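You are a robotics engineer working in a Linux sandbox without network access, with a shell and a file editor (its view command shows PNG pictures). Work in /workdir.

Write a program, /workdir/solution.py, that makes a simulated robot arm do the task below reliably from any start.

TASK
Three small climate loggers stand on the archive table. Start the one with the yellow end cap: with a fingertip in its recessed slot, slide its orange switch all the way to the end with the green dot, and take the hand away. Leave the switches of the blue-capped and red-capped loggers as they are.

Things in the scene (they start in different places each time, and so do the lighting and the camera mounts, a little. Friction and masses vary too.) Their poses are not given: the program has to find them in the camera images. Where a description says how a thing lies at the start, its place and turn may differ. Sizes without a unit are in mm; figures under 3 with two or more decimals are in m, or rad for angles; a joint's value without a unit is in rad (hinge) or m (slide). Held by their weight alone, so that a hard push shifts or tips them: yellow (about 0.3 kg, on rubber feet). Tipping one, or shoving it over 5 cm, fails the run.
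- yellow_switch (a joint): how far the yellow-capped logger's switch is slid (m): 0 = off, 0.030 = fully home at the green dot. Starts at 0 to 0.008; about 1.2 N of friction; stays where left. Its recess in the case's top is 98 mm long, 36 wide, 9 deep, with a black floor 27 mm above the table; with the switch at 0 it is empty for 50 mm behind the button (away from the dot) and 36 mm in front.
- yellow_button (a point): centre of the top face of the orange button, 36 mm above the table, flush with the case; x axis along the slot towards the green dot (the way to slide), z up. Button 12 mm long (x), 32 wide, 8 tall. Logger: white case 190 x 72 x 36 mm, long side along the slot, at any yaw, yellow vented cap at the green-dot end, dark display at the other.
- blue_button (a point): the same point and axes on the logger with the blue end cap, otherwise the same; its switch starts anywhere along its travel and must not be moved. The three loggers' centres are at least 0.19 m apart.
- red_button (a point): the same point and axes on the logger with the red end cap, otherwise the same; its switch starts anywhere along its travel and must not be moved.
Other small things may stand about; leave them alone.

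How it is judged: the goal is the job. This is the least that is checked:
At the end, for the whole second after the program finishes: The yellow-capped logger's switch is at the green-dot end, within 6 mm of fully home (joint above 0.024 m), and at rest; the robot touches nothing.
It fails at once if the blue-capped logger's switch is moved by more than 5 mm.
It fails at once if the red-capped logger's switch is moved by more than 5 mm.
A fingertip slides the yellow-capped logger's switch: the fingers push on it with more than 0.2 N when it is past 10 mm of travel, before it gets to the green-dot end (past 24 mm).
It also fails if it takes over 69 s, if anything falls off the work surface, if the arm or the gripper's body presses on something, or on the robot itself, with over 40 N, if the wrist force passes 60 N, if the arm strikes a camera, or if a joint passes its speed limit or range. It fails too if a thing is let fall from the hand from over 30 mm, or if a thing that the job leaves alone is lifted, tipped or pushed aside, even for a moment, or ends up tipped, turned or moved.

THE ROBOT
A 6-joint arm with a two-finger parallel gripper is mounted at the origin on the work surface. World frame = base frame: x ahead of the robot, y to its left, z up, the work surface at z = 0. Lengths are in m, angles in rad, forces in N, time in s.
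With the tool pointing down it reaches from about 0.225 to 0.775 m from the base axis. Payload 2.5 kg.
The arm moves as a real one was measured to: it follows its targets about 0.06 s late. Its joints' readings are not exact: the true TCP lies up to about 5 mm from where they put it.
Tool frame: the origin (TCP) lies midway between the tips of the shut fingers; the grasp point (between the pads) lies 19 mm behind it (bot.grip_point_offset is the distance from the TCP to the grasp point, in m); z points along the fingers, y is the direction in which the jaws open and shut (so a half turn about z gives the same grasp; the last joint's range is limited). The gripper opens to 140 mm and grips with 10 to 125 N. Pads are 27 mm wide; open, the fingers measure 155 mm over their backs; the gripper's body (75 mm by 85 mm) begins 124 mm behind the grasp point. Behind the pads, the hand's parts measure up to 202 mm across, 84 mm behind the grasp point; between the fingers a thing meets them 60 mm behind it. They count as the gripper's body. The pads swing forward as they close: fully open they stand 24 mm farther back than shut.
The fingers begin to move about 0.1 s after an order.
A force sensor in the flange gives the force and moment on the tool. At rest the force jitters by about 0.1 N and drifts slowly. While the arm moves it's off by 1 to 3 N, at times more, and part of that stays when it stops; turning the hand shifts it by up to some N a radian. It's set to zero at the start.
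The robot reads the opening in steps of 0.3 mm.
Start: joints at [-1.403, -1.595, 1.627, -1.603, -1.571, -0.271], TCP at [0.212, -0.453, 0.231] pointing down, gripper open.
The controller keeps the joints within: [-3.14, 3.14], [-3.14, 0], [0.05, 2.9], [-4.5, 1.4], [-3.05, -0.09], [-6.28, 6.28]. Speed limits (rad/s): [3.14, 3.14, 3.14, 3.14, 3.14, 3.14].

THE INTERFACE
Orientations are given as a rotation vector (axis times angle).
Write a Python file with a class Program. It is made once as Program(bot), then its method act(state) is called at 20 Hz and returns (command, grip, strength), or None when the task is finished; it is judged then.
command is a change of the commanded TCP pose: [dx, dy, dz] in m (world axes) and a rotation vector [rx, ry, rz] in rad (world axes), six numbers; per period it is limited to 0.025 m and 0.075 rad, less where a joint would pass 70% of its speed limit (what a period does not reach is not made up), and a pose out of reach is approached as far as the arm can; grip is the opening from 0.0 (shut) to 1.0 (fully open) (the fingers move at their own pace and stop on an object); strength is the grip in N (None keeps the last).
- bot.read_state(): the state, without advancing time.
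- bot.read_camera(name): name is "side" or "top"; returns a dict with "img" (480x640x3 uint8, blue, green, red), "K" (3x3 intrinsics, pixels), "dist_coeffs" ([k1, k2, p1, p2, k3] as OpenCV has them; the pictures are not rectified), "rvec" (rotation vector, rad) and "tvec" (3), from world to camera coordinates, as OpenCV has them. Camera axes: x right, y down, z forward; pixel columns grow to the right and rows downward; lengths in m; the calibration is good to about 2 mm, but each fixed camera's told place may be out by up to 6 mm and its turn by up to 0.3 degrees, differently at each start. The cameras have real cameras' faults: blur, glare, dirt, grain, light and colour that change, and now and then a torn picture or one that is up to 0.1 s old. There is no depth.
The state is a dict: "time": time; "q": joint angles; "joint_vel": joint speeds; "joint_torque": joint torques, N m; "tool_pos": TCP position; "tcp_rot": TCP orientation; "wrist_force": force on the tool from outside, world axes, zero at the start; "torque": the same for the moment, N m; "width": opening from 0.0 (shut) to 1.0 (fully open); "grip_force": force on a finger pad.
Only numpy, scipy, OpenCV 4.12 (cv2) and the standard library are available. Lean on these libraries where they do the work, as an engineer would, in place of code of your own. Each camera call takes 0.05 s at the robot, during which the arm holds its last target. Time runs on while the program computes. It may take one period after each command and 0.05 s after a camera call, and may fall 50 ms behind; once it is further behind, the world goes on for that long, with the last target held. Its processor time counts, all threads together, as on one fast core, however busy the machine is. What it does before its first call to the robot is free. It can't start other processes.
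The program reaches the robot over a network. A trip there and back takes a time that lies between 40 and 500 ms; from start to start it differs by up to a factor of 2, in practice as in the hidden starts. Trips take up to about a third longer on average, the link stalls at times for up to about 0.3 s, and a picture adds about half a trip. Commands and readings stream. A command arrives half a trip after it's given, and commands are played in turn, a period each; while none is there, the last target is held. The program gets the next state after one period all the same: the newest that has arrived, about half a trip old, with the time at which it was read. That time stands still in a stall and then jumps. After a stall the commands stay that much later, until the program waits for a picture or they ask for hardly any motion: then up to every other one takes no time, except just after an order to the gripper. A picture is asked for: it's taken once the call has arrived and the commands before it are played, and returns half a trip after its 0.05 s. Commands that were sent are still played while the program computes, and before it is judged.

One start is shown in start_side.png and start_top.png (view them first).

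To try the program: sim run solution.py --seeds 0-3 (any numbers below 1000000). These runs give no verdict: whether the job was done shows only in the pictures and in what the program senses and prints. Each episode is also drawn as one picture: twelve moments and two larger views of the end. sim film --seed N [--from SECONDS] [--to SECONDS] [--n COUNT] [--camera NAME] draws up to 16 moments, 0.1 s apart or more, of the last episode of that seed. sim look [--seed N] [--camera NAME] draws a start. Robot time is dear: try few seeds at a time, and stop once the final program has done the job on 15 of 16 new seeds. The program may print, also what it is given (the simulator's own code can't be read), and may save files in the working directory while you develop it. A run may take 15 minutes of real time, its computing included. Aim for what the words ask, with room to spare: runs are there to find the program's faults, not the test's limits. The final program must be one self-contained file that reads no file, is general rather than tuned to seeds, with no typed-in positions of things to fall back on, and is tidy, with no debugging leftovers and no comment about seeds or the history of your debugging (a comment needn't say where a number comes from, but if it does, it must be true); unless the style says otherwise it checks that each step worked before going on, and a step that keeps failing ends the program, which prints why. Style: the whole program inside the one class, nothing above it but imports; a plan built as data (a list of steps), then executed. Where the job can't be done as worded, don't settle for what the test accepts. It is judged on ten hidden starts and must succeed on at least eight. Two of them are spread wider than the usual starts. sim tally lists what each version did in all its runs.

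View /workdir/start_side.png

View /workdir/start_top.png

```bash
cd /workdir; ls -la; sim --help; sim run --help; sim look --help; sim film --help; nproc; python -V
```

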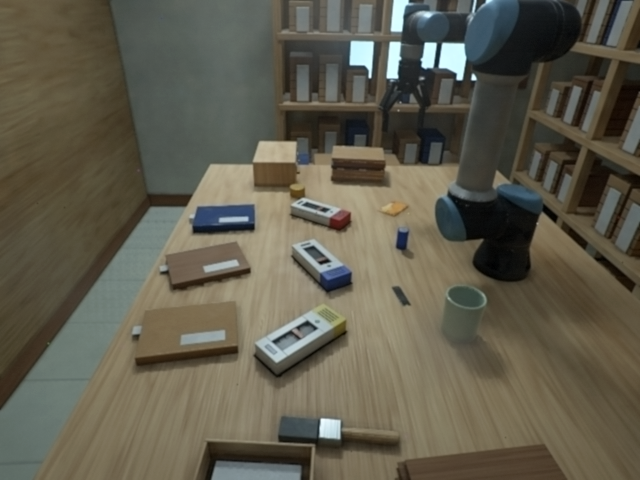

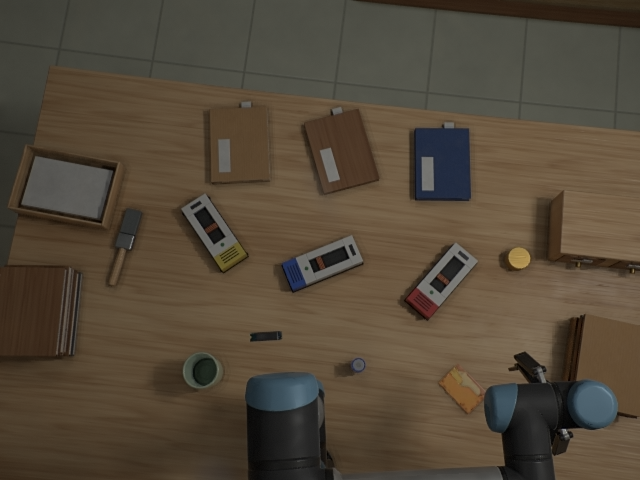

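```text
total 656
drwxr-xr-x  3 agent agent   4096 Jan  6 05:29 .
drwxr-xr-x 23 root  root    4096 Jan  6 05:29 ..
drwxr-xr-x  2 agent agent   4096 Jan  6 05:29 pics
-rw-r--r--  1 agent agent 351908 Jan  1  1970 start_side.png
-rw-r--r--  1 agent agent 304157 Jan  1  1970 start_top.png
usage: sim [-h] {run,look,film,tally} ...

positional arguments:
  {run,look,film,tally}

options:
  -h, --help            show this help message and exit
usage: sim run [-h] [--seeds SEEDS] [--film] program

positional arguments:
  program

options:
  -h, --help     show this help message and exit
  --seeds SEEDS
  --film
usage: sim look [-h] [--seed SEED] [--camera CAMERA]

options:
  -h, --help       show this help message and exit
  --seed SEED
  --camera CAMERA
usage: sim film [-h] [--seed SEED] [--from START] [--to STOP] [--n N]
                [--camera CAMERA]

options:
  -h, --help       show this help message and exit
  --seed SEED
  --from START
  --to STOP
  --n N
  --camera CAMERA
4
Python 3.13.15
```

```bash
cd /workdir; mkdir -p data; cat > cap.py <<'E'
import numpy as np, cv2, pickle, time
class Program:
    def __init__(s,bot):
        s.bot=bot
    def act(s,st):
        d={'st':st}
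        for n in('top','side'):
            d[n]=[s.bot.read_camera(n) for i in range(4)]
        print(st, s.bot.grip_point_offset, s.bot.read_state()['time'])
        for n in('top','side'): print({k:v for k,v in d[n][0].items() if k!='img'})
        pickle.dump(d,open('data/c%d.pkl'%(time.time()*1000),'wb'))
        return None
E
sim run cap.py --seeds 0-3; ls data pics; sim tally
```

```text
seed 0: ran (6.65 s)
  peaks (forces smoothed over 0.04 s; joint_speed as a share of its limit): {'wrist_N': 0.03, 'joint_speed': 0.0}
  printed:
    {'time': 0.0, 'q': array([-1.403304, -1.5945  ,  1.627212, -1.6035  , -1.5708  , -0.27132 ]), 'joint_vel': array([ 0.0024615 , -0.00125787, -0.00408846, -0.00150286, -0.00351803,
           -0.00010394]), 'joint_torque': array([ 3.86660376e-02, -2.26018021e+01, -2.36899539e+01, -2.68032940e+00,
            5.78495306e-03,  1.90250786e-02]), 'tool_pos': array([ 0.21243028, -0.45263419,  0.23119296]), 'tcp_rot': array([-2.65168029e+00,  1.68468769e+00,  1.30424630e-05]), 'wrist_force': array([0., 0., 0.]), 'torque': array([-5.66847797e-05, -7.97572960e-04,  4.82460178e-04]), 'grip_force': 0.0, 'width': 1.0001} 0.0188 5.125
    {'K': array([[707.3,   0. , 329. ],
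           [  0. , 707.3, 248.4],
           [  0. ,   0. ,   1. ]]), 'dist_coeffs': array([0.0956, 0.    , 0.    , 0.    , 0.    ]), 'rvec': array([ 2.08545149, -2.12545942,  0.23133661]), 'tvec': array([-0.0183172 ,  0.52826276,  1.69738107])}
    {'K': array([[425.72,   0.  , 319.5 ],
           [  0.  , 425.72, 239.5 ],
           [  0.  ,   0.  ,   1.  ]]), 'dist_coeffs': array([-0.05,  0.06,  0.  ,  0.  ,  0.  ]), 'rvec': array([ 1.67292796e-03,  2.68506471e+00, -1.58923517e+00]), 'tvec': array([0.526135  , 0.07896615, 1.1655273 ])}
seed 1: ran (8.62 s)
  peaks (forces smoothed over 0.04 s; joint_speed as a share of its limit): {'wrist_N': 0.03, 'joint_speed': 0.0}
  printed:
    {'time': 0.0, 'q': array([-1.403304, -1.5945  ,  1.6272  , -1.6035  , -1.5708  , -0.271296]), 'joint_vel': array([-0.00010502,  0.00055134, -0.00354106, -0.00011268,  0.00362378,
            0.00313442]), 'joint_torque': array([  0.04897881, -22.66416337, -23.66641654,  -2.67326691,
             0.05833653,   0.04428854]), 'tool_pos': array([ 0.212431  , -0.45263841,  0.23119886]), 'tcp_rot': array([ 2.65165884e+00, -1.68471873e+00, -4.23318317e-07]), 'wrist_force': array([0., 0., 0.]), 'torque': array([0.00924432, 0.00616253, 0.00348336]), 'grip_force': 0.0, 'width': 1.0001} 0.0188 7.05
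    {'K': array([[707.3,   0. , 329. ],
           [  0. , 707.3, 248.4],
           [  0. ,   0. ,   1. ]]), 'dist_coeffs': array([0.0956, 0.    , 0.    , 0.    , 0.    ]), 'rvec': array([ 2.06449034, -2.13558294,  0.22969574]), 'tvec': array([0.00715553, 0.52370793, 1.71930303])}
    {'K': array([[425.72,   0.  , 319.5 ],
           [  0.  , 425.72, 239.5 ],
           [  0.  ,   0.  ,   1.  ]]), 'dist_coeffs': array([-0.05,  0.06,  0.  ,  0.  ,  0.  ]), 'rvec': array([ 0.06527404,  2.70801072, -1.58790367]), 'tvec': array([0.52407062, 0.05094302, 1.18747599])}
seed 2: ran (8.41 s)
  peaks (forces smoothed over 0.04 s; joint_speed as a share of its limit): {'wrist_N': 0.03, 'joint_speed': 0.0}
  printed:
    {'time': 0.0, 'q': array([-1.403292, -1.5945  ,  1.6272  , -1.6035  , -1.5708  , -0.271296]), 'joint_vel': array([-0.00056784, -0.00176587,  0.00198836,  0.00138087,  0.00182544,
           -0.00283295]), 'joint_torque': array([ 3.88368794e-02, -2.27060833e+01, -2.36918123e+01, -2.68127745e+00,
            1.01001425e-02, -3.42539605e-02]), 'tool_pos': array([ 0.21243643, -0.45263586,  0.23119886]), 'tcp_rot': array([ 2.65166895e+00, -1.68470282e+00, -4.23269424e-07]), 'wrist_force': array([0., 0., 0.]), 'torque': array([-0.00014191,  0.001343  ,  0.00101275]), 'grip_force': 0.0, 'width': 1.0001} 0.0188 6.85
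    {'K': array([[707.3,   0. , 329. ],
           [  0. , 707.3, 248.4],
           [  0. ,   0. ,   1. ]]), 'dist_coeffs': array([0.0956, 0.    , 0.    , 0.    , 0.    ]), 'rvec': array([ 2.04248114, -2.17098353,  0.24579738]), 'tvec': array([0.00628034, 0.53401289, 1.72251203])}
    {'K': array([[425.72,   0.  , 319.5 ],
           [  0.  , 425.72, 239.5 ],
           [  0.  ,   0.  ,   1.  ]]), 'dist_coeffs': array([-0.05,  0.06,  0.  ,  0.  ,  0.  ]), 'rvec': array([-2.45552334e-04,  2.71506570e+00, -1.57301560e+00]), 'tvec': array([0.54086167, 0.07544321, 1.19203802])}
seed 3: ran (6.22 s)
  peaks (forces smoothed over 0.04 s; joint_speed as a share of its limit): {'wrist_N': 0.03, 'joint_speed': 0.0}
  printed:
    {'time': 0.0, 'q': array([-1.403292, -1.5945  ,  1.6272  , -1.6035  , -1.570788, -0.271296]), 'joint_vel': array([-1.17905364e-03,  1.75146033e-03,  3.43936066e-05,  2.11965993e-03,
           -1.15659085e-03, -1.96137967e-03]), 'joint_torque': array([-9.66213215e-04, -2.27765129e+01, -2.37025262e+01, -2.62792389e+00,
            3.25414803e-02, -6.81735557e-03]), 'tool_pos': array([ 0.2124405 , -0.45263517,  0.23119886]), 'tcp_rot': array([-2.65167092e+00,  1.68470408e+00, -1.35788132e-05]), 'wrist_force': array([0., 0., 0.]), 'torque': array([-0.00727754,  0.00113986,  0.00554785]), 'grip_force': 0.0, 'width': 1.0001} 0.0188 4.7333
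    {'K': array([[707.3,   0. , 329. ],
           [  0. , 707.3, 248.4],
           [  0. ,   0. ,   1. ]]), 'dist_coeffs': array([0.0956, 0.    , 0.    , 0.    , 0.    ]), 'rvec': array([ 2.18665195, -2.04293387,  0.21497327]), 'tvec': array([-0.03897595,  0.50825301,  1.73196891])}
    {'K': array([[425.72,   0.  , 319.5 ],
           [  0.  , 425.72, 239.5 ],
           [  0.  ,   0.  ,   1.  ]]), 'dist_coeffs': array([-0.05,  0.06,  0.  ,  0.  ,  0.  ]), 'rvec': array([ 0.0116269 ,  2.6703452 , -1.62911417]), 'tvec': array([0.5102861 , 0.09450946, 1.1824586 ])}
4 run
data:
c1799213376225.pkl
c1799213376829.pkl
c1799213377431.pkl
c1799213377594.pkl

pics:
version 1, cap.py: 4 runs, on seeds 0-3; peak wrist force 0 N, highest fall 0 mm, largest shift of a thing to be left alone 0 mm
The program as it stands hasn't run.
```

```bash
cd /workdir; cat > v.py <<'E'
import pickle,glob,cv2,numpy as np
def ortho(c,z,x0,x1,y0,y1,res):
    xs=np.arange(x1,x0,-res);ys=np.arange(y1,y0,-res)
    X,Y=np.meshgrid(xs,ys,indexing='ij')
    P=np.stack([X,Y,0*X+z],-1).reshape(-1,3)
    R=cv2.Rodrigues(c['rvec'])[0];p=P@R.T+c['tvec'];p=p[:,:2]/p[:,2:];r2=(p**2).sum(1,keepdims=True);k=c['dist_coeffs']
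    p=p*(1+k[0]*r2+k[1]*r2*r2);uv=(p@c['K'][:2,:2].T+c['K'][:2,2]).reshape(*X.shape,2).astype('f4')
    return cv2.remap(c['img'],uv,None,cv2.INTER_CUBIC)
if __name__=='__main__':
  rows=[]
  for f in sorted(glob.glob('data/c*.pkl')):
    d=pickle.load(open(f,'rb'))
    for n in('top','side'):
        c=d[n][0];R=cv2.Rodrigues(c['rvec'])[0];print(n,-R.T@c['tvec'])
    rows.append(np.hstack([ortho(d[n][0],.036,.3,.72,-.45,.45,.001) for n in('top','side')]))
  cv2.imwrite('o.png',np.vstack(rows))
E
python v.py
```

View /workdir/o.png

```text
top [ 0.15325918 -0.01439008  1.79884994]
side [0.52850697 1.00124961 0.62105706]
top [ 0.14630609 -0.02511968  1.7715708 ]
side [0.54896054 0.97739527 0.62036151]
top [0.14022946 0.00240817 1.7979396 ]
side [0.54480068 0.99565542 0.6565365 ]
top [ 0.12880007 -0.01454713  1.7926302 ]
side [0.54852723 0.99172417 0.63477985]
```

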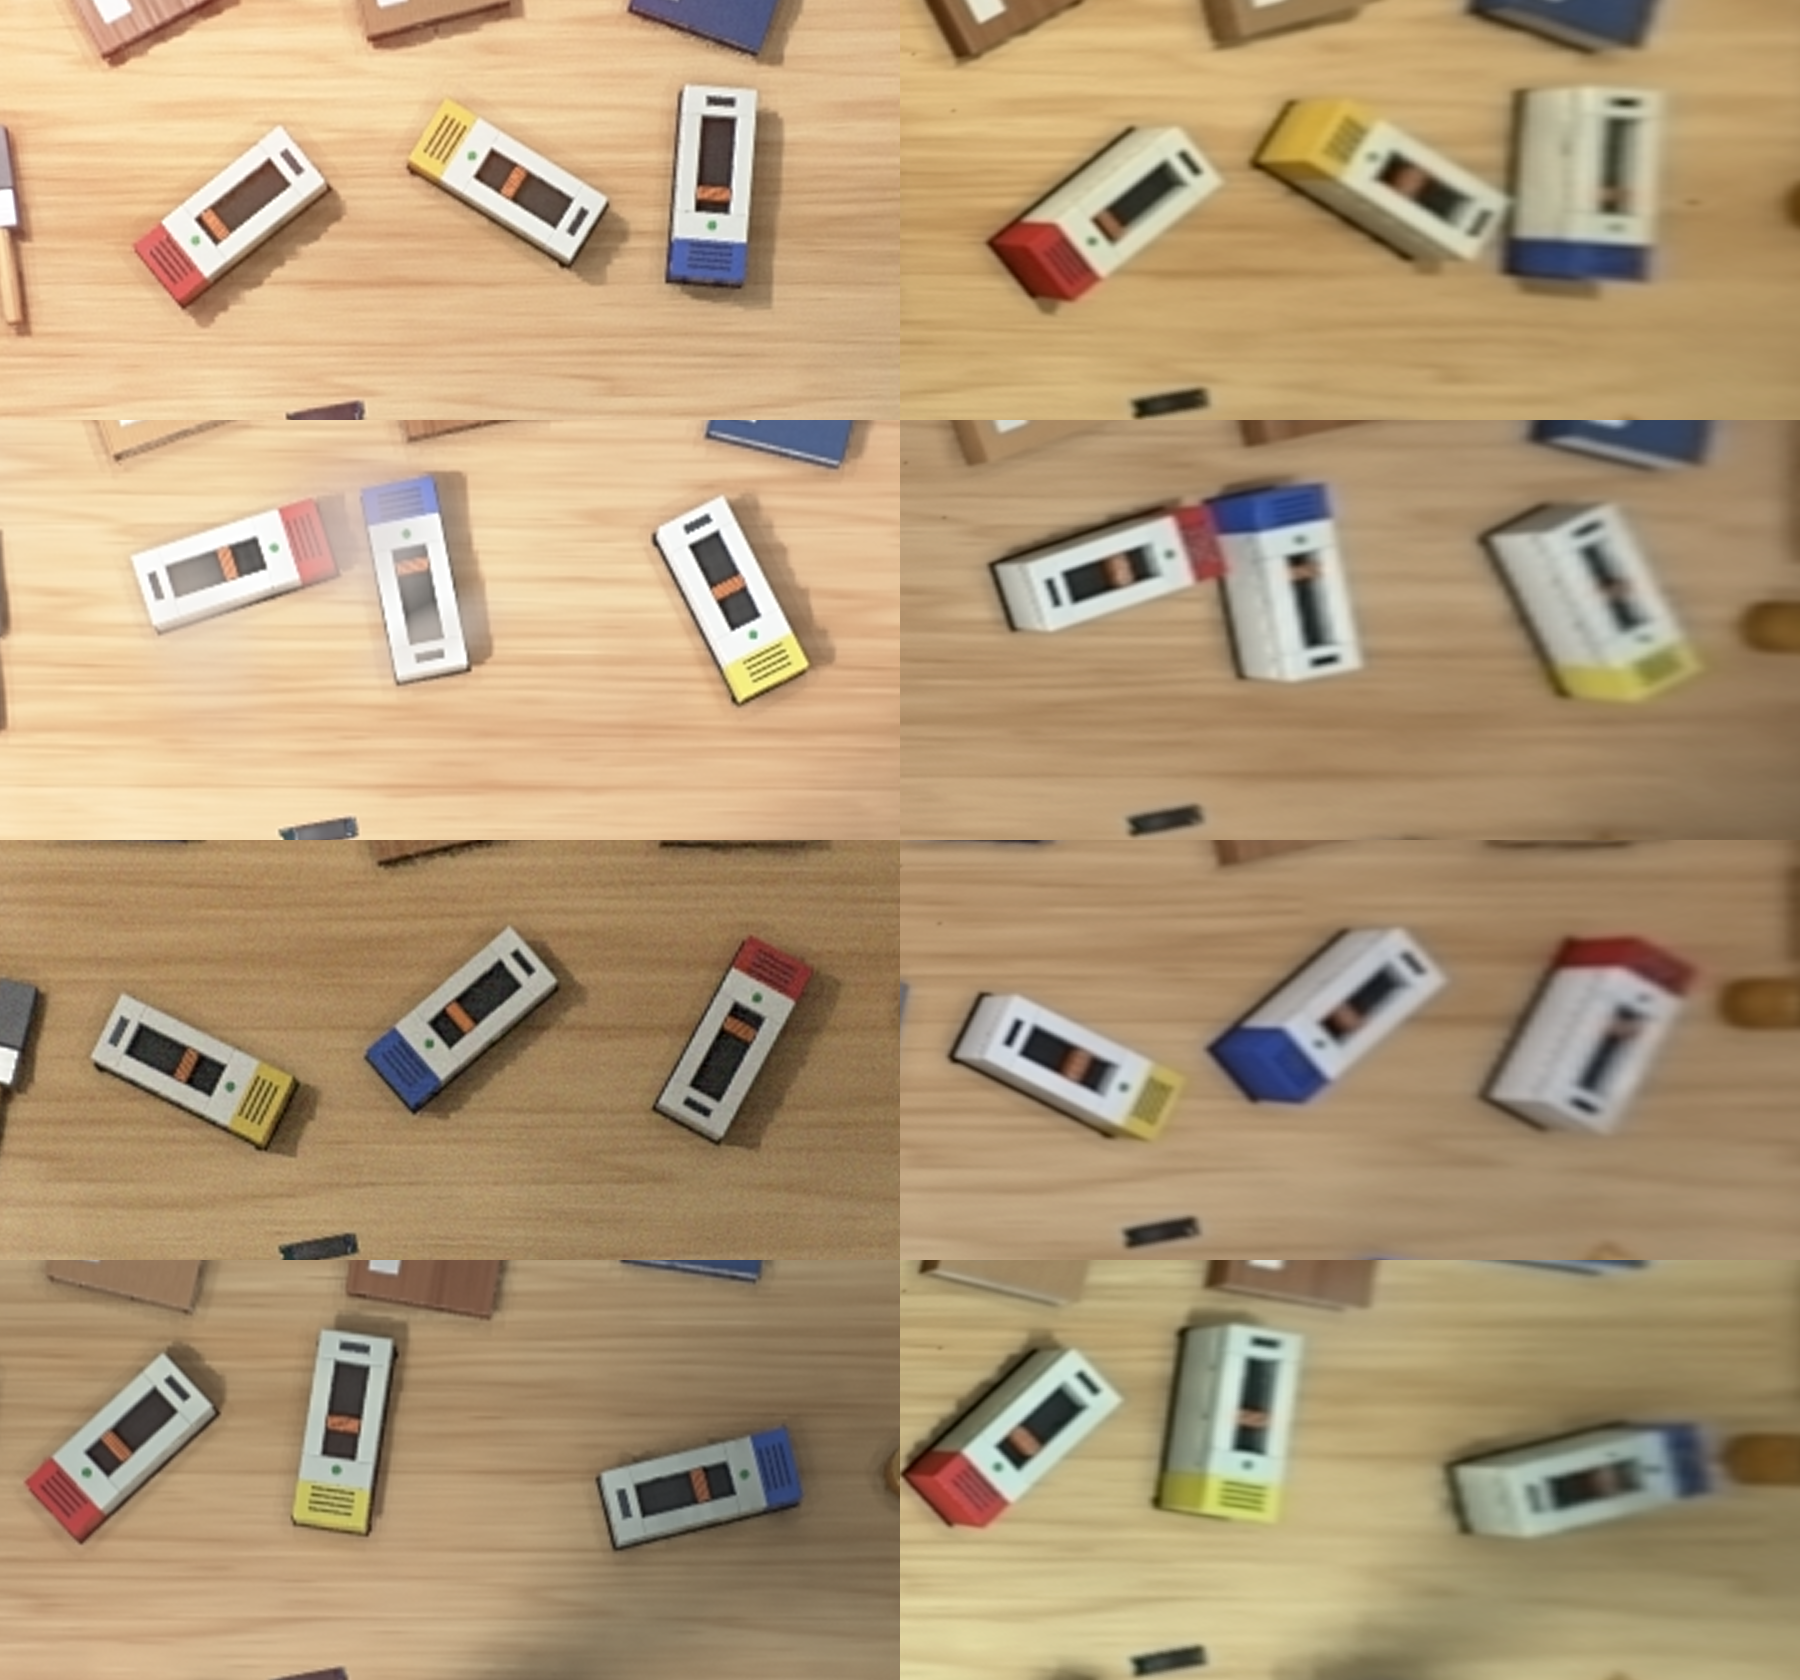

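```bash
cd /workdir; cat > vis.py <<'E'
import cv2, numpy as np
from scipy.optimize import least_squares
from scipy.special import ndtr
class V:
    TOP=0.036; DEPTH=0.009
    CASE=(-0.095,0.095,0.036); SLOT=(-0.065,0.033,0.018); CAP=(0.058,0.095,0.036); DISPLAY=(-0.085,-0.076,0.014); DOT=(0.041,0.049,0.004)
    BUTTON0=-0.009
    def project(self,cam,pts):
        p=pts.reshape(-1,3)@cv2.Rodrigues(cam['rvec'])[0].T+cam['tvec']
        p=p[:,:2]/p[:,2:]; r2=(p**2).sum(1,keepdims=True); k=cam['dist_coeffs']
        p=p*(1+k[0]*r2+k[1]*r2*r2)
        return (p@cam['K'][:2,:2].T+cam['K'][:2,2]).reshape(*pts.shape[:-1],2)
    def patch(self,cam,pose,us,vs):
        U,W=np.meshgrid(us,vs);c,s=np.cos(pose[2]),np.sin(pose[2])
        P=np.stack([pose[0]+c*U-s*W,pose[1]+s*U+c*W,0*U+self.TOP],-1)
        return cv2.remap(cam['img'],self.project(cam,P).astype('f4'),None,cv2.INTER_CUBIC)
    def box(self,u,v,b,su,sv):
        return (ndtr((u-b[0])/su)-ndtr((u-b[1])/su))*(ndtr((v+b[2])/sv)-ndtr((v-b[2])/sv))
    def candidates(self,cam):
        res=.004
        xs=np.arange(.1,.9,res);ys=np.arange(-.7,.7,res)
        im=self.patch(cam,(0,0,0),xs,ys).astype('f4')
        g=cv2.GaussianBlur(im.min(2),(0,0),.7)
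        t=np.arange(-26,27)*res;X,Y=np.meshgrid(t,t)
        sc=[];yaws=np.radians(np.arange(0,360,6))
        for a in yaws:
            u=X*np.cos(a)+Y*np.sin(a);v=-X*np.sin(a)+Y*np.cos(a)
            B=lambda b:self.box(u,v,b,.003,.003)
            T=B(self.CASE)-B(self.SLOT)-B(self.DISPLAY)-.8*B(self.CAP)
            m=(abs(u)<.099)&(abs(v)<.042)
            sc.append(cv2.matchTemplate(g,T.astype('f4'),cv2.TM_CCOEFF_NORMED,mask=m.astype('f4')))
        sc=np.nan_to_num(np.array(sc),posinf=0,neginf=0);best=sc.max(0);out=[]
        for i in range(5):
            r,c=np.unravel_index(best.argmax(),best.shape)
            out.append((best[r,c],np.array([xs[c+26],ys[r+26],yaws[sc[:,r,c].argmax()]])))
            cv2.circle(best,(int(c),int(r)),25,-1,-1)
        return out
    def fit(self,cam,pose,slide=.01):
        R=cv2.Rodrigues(cam['rvec'])[0];eye=-R.T@cam['tvec']
        def local(p,xy):
            c,s=np.cos(p[2]),np.sin(p[2]);d=xy-p[:2]
            return d[...,0]*c+d[...,1]*s,-d[...,0]*s+d[...,1]*c
        def plane(px):
            r=np.c_[cv2.undistortPoints(px.reshape(-1,1,2).astype(float),cam['K'],cam['dist_coeffs'])[:,0],np.ones(len(px))]@R
            return eye[:2]+r[:,:2]*((self.TOP-eye[2])/r[:,2:])
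        p=np.r_[pose,slide,1.0]
        for it in range(3):
            c0=self.project(cam,np.r_[p[:2],self.TOP])
            px=np.mgrid[-70:71,-70:71].reshape(2,-1).T+np.round(c0).astype(int)
            px=px[(px>=0).all(1)&(px<[640,480]).all(1)]
            xy=plane(px);u,v=local(p,xy);k=(u>-.091)&(u<.066)&(abs(v)<.030)
            px,xy=px[k],xy[k];col=cam['img'][px[:,1],px[:,0]].astype(float)
            J=plane(np.array([c0+[1,0],c0+[0,1]]))-plane(c0[None]);ju,jv=local(np.r_[0,0,p[2]],J)
            pu,pv=np.linalg.norm(ju),np.linalg.norm(jv)
            du,dv=local(np.r_[0,0,p[2]],(p[:2]-eye[:2])/(eye[2]-self.TOP)*self.DEPTH)
            def resid(p,full=False):
                u,v=local(p,xy);su,sv=pu*p[4],pv*p[4]
                B=lambda b,u=u,v=v:self.box(u,v,b,su,sv)
                b=self.BUTTON0+p[3];btn=(b-.006,b+.006,.016)
                s=self.SLOT
                floor=B((s[0]+max(0,-du),s[1]-max(0,du),s[2]-abs(dv)/2),u,v+dv/2)
                side=B((b-.006-du,b-.006,.016) if du>0 else (b+.006,b+.006-du,.016),u,v+dv/4)
                A=np.stack([1+0*u,u,v,floor,B(s),B(btn),side,B(self.DISPLAY),B(self.DOT),B((self.CAP[0],1,1))],1)
                co=np.linalg.lstsq(A,col,rcond=None)[0]
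                return (A@co-col).ravel()
            r=least_squares(resid,p,x_scale=[.001,.001,.02,.001,.2],max_nfev=15);p=r.x
        return p,1-np.sum(r.fun**2)/np.sum((col-col.mean(0))**2)
if __name__=='__main__':
    import pickle,glob,time
    v=V();acc=[];np.set_printoptions(precision=4,suppress=True)
    for f in sorted(glob.glob('data/c*.pkl')):
        d=pickle.load(open(f,'rb'));t=time.process_time();C=v.candidates(d['top'][0]);print([round(float(c[0]),2) for c in C],time.process_time()-t)
        for s,p in C[:3]:
            for c in d['top'][:2]:
                t=time.process_time();q,e=v.fit(c,p);print(' top ',q,round(e,3),round(time.process_time()-t,2))
                acc.append(v.patch(c,q,np.arange(-.11,.11,.00025),np.arange(-.05,.05,.00025)))
            for c in d['side'][:2]:
                q2,e=v.fit(c,q[:3],q[3]);print('   side-top',q2-q,round(e,3))
    m=np.mean(acc,0).astype('u1');cv2.imwrite('o.png',m)
    g=m.astype(float).min(2);pr=g[190:210].mean(0);dd=np.gradient(pr)
    from scipy.signal import find_peaks
    print([(round(-110+i*.25,1),round(dd[i],1)) for i in find_peaks(abs(dd),height=1)[0]])
    for a,b in((220,320),(110,125)):
        dd=np.gradient(g[:,a:b].mean(1));print([(round(-50+i*.25,1),round(dd[i],1)) for i in find_peaks(abs(dd),height=1)[0]])
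E
OMP_NUM_THREADS=1 python vis.py
```

View /workdir/o.png

```text
[0.93, 0.92, 0.92, 0.56, 0.53] 0.59785674
 top  [ 0.5393 -0.2641  3.07    0.0215  0.4141] 0.958 0.17
 top  [ 0.5393 -0.2641  3.0701  0.0214  0.411 ] 0.957 0.17
   side-top [-0.0022 -0.006   0.0098  0.0026  0.4274] 0.943
   side-top [-0.0022 -0.006   0.0094  0.0033  0.4252] 0.944
 top  [0.5084 0.2211 2.2496 0.013  0.3666] 0.929 0.11
 top  [0.5084 0.2211 2.2494 0.013  0.365 ] 0.927 0.11
   side-top [-0.001   0.0026  0.0001  0.0049  0.4234] 0.953
   side-top [-0.001   0.0026  0.0002  0.0049  0.4269] 0.954
 top  [ 0.5414 -0.0593  1.014   0.0044  0.3559] 0.972 0.08
 top  [ 0.5414 -0.0593  1.0139  0.0044  0.3513] 0.972 0.08
   side-top [-0.001  -0.0017  0.0011  0.0019  0.4474] 0.96
   side-top [-0.001  -0.0017  0.0012  0.0021  0.4501] 0.961
[0.92, 0.92, 0.9, 0.53, 0.51] 0.5784792360000002
 top  [0.5635 0.036  0.1907 0.0211 0.3697] 0.918 0.11
 top  [0.5634 0.036  0.1908 0.0211 0.3621] 0.92 0.11
   side-top [-0.0054  0.0045 -0.0021  0.0007  0.5254] 0.947
   side-top [-0.0054  0.0045 -0.0019  0.0007  0.5277] 0.946
 top  [ 0.5457 -0.2825  3.6052 -0.0001  0.4153] 0.961 0.12
 top  [ 0.5457 -0.2825  3.6052 -0.0001  0.4166] 0.962 0.11
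   side-top [-0.0054  0.0074  0.015   0.0087  0.3355] 0.943
   side-top [-0.0054  0.0074  0.0148  0.0086  0.3366] 0.943
 top  [0.5791 0.2186 5.0226 0.0193 0.4403] 0.902 0.2
 top  [0.5791 0.2186 5.0228 0.0193 0.4347] 0.905 0.2
   side-top [-0.0075  0.0023  0.004  -0.0074  0.2936] 0.972
   side-top [-0.0075  0.0023  0.0041 -0.0074  0.2925] 0.972
[0.95, 0.95, 0.92, 0.51, 0.49] 0.5757757630000002
 top  [ 0.5241 -0.2853  5.7848  0.0178  0.4365] 0.966 0.12
 top  [ 0.5241 -0.2853  5.7849  0.0177  0.4421] 0.968 0.11
   side-top [ 0.0006  0.012  -0.0129  0.0127  0.3593] 0.949
   side-top [ 0.0006  0.012  -0.0129  0.0126  0.3584] 0.949
 top  [ 0.5456 -0.0117  2.2844  0.0121  0.4491] 0.966 0.07
 top  [ 0.5456 -0.0117  2.2843  0.0121  0.4432] 0.966 0.08
   side-top [-0.0011  0.0093  0.0099 -0.0101  0.3624] 0.96
   side-top [-0.0011  0.0093  0.0098 -0.0102  0.3637] 0.961
 top  [0.4936 0.2604 4.2515 0.0054 0.4785] 0.96 0.13
 top  [0.4936 0.2604 4.251  0.0051 0.4779] 0.961 0.13
   side-top [-0.0006  0.0046  0.0055 -0.002   0.251 ] 0.978
   side-top [-0.0006  0.0046  0.0055 -0.0021  0.2504] 0.978
[0.93, 0.93, 0.9, 0.58, 0.56] 0.5602710310000001
 top  [0.5541 0.1077 2.9926 0.0061 0.3764] 0.967 0.1
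 top  [0.5541 0.1077 2.9925 0.0061 0.3758] 0.967 0.11
   side-top [ 0.0059  0.0046 -0.0157  0.002   1.9986] 0.74
   side-top [ 0.006   0.0046 -0.0174  0.002   1.9996] 0.741
 top  [0.5375 0.3317 2.3212 0.0125 0.4547] 0.972 0.07
 top  [0.5375 0.3317 2.3212 0.0125 0.4536] 0.972 0.07
   side-top [ 0.005  -0.0109 -0.0002  0.0014  0.4146] 0.958
   side-top [ 0.005  -0.0109 -0.0002  0.0014  0.4135] 0.957
 top  [ 0.4959 -0.2511  4.9535  0.0078  0.4109] 0.967 0.07
 top  [ 0.4959 -0.2511  4.9535  0.0078  0.4114] 0.967 0.08
   side-top [ 0.0034 -0.0117 -0.0118  0.0013  0.2888] 0.979
   side-top [ 0.0034 -0.0117 -0.0114  0.0015  0.2869] 0.979
[(np.float64(-104.2), np.float64(-1.4)), (np.float64(-94.0), np.float64(7.3)), (np.float64(-88.8), np.float64(1.0)), (np.float64(-84.5), np.float64(-10.2)), (np.float64(-75.5), np.float64(9.6)), (np.float64(-65.0), np.float64(-9.9)), (np.float64(-59.5), np.float64(1.1)), (np.float64(-11.0), np.float64(1.2)), (np.float64(-10.2), np.float64(1.1)), (np.float64(2.2), np.float64(-1.4)), (np.float64(7.5), np.float64(1.0)), (np.float64(26.2), np.float64(-1.3)), (np.float64(31.8), np.float64(11.4)), (np.float64(35.5), np.float64(-1.0)), (np.float64(39.8), np.float64(-6.3)), (np.float64(48.8), np.float64(6.4)), (np.float64(59.2), np.float64(-6.0)), (np.float64(63.5), np.float64(-4.4)), (np.float64(66.8), np.float64(4.5)), (np.float64(70.8), np.float64(-4.6)), (np.float64(74.0), np.float64(5.0)), (np.float64(77.5), np.float64(-4.2)), (np.float64(81.0), np.float64(4.5)), (np.float64(84.5), np.float64(-4.6)), (np.float64(88.0), np.float64(4.0)), (np.float64(96.2), np.float64(-1.4)), (np.float64(104.8), np.float64(1.2)), (np.float64(105.5), np.float64(1.4))]
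[(np.float64(-36.0), np.float64(5.8)), (np.float64(-17.5), np.float64(-10.7)), (np.float64(-12.2), np.float64(1.1)), (np.float64(-11.8), np.float64(1.0)), (np.float64(17.5), np.float64(10.6)), (np.float64(36.2), np.float64(-8.3)), (np.float64(47.8), np.float64(1.0))]
[(np.float64(-48.2), np.float64(-1.2)), (np.float64(-36.2), np.float64(6.0)), (np.float64(-14.5), np.float64(-9.7)), (np.float64(14.8), np.float64(10.0)), (np.float64(36.0), np.float64(-7.2)), (np.float64(42.0), np.float64(-1.0)), (np.float64(48.2), np.float64(1.3))]
```

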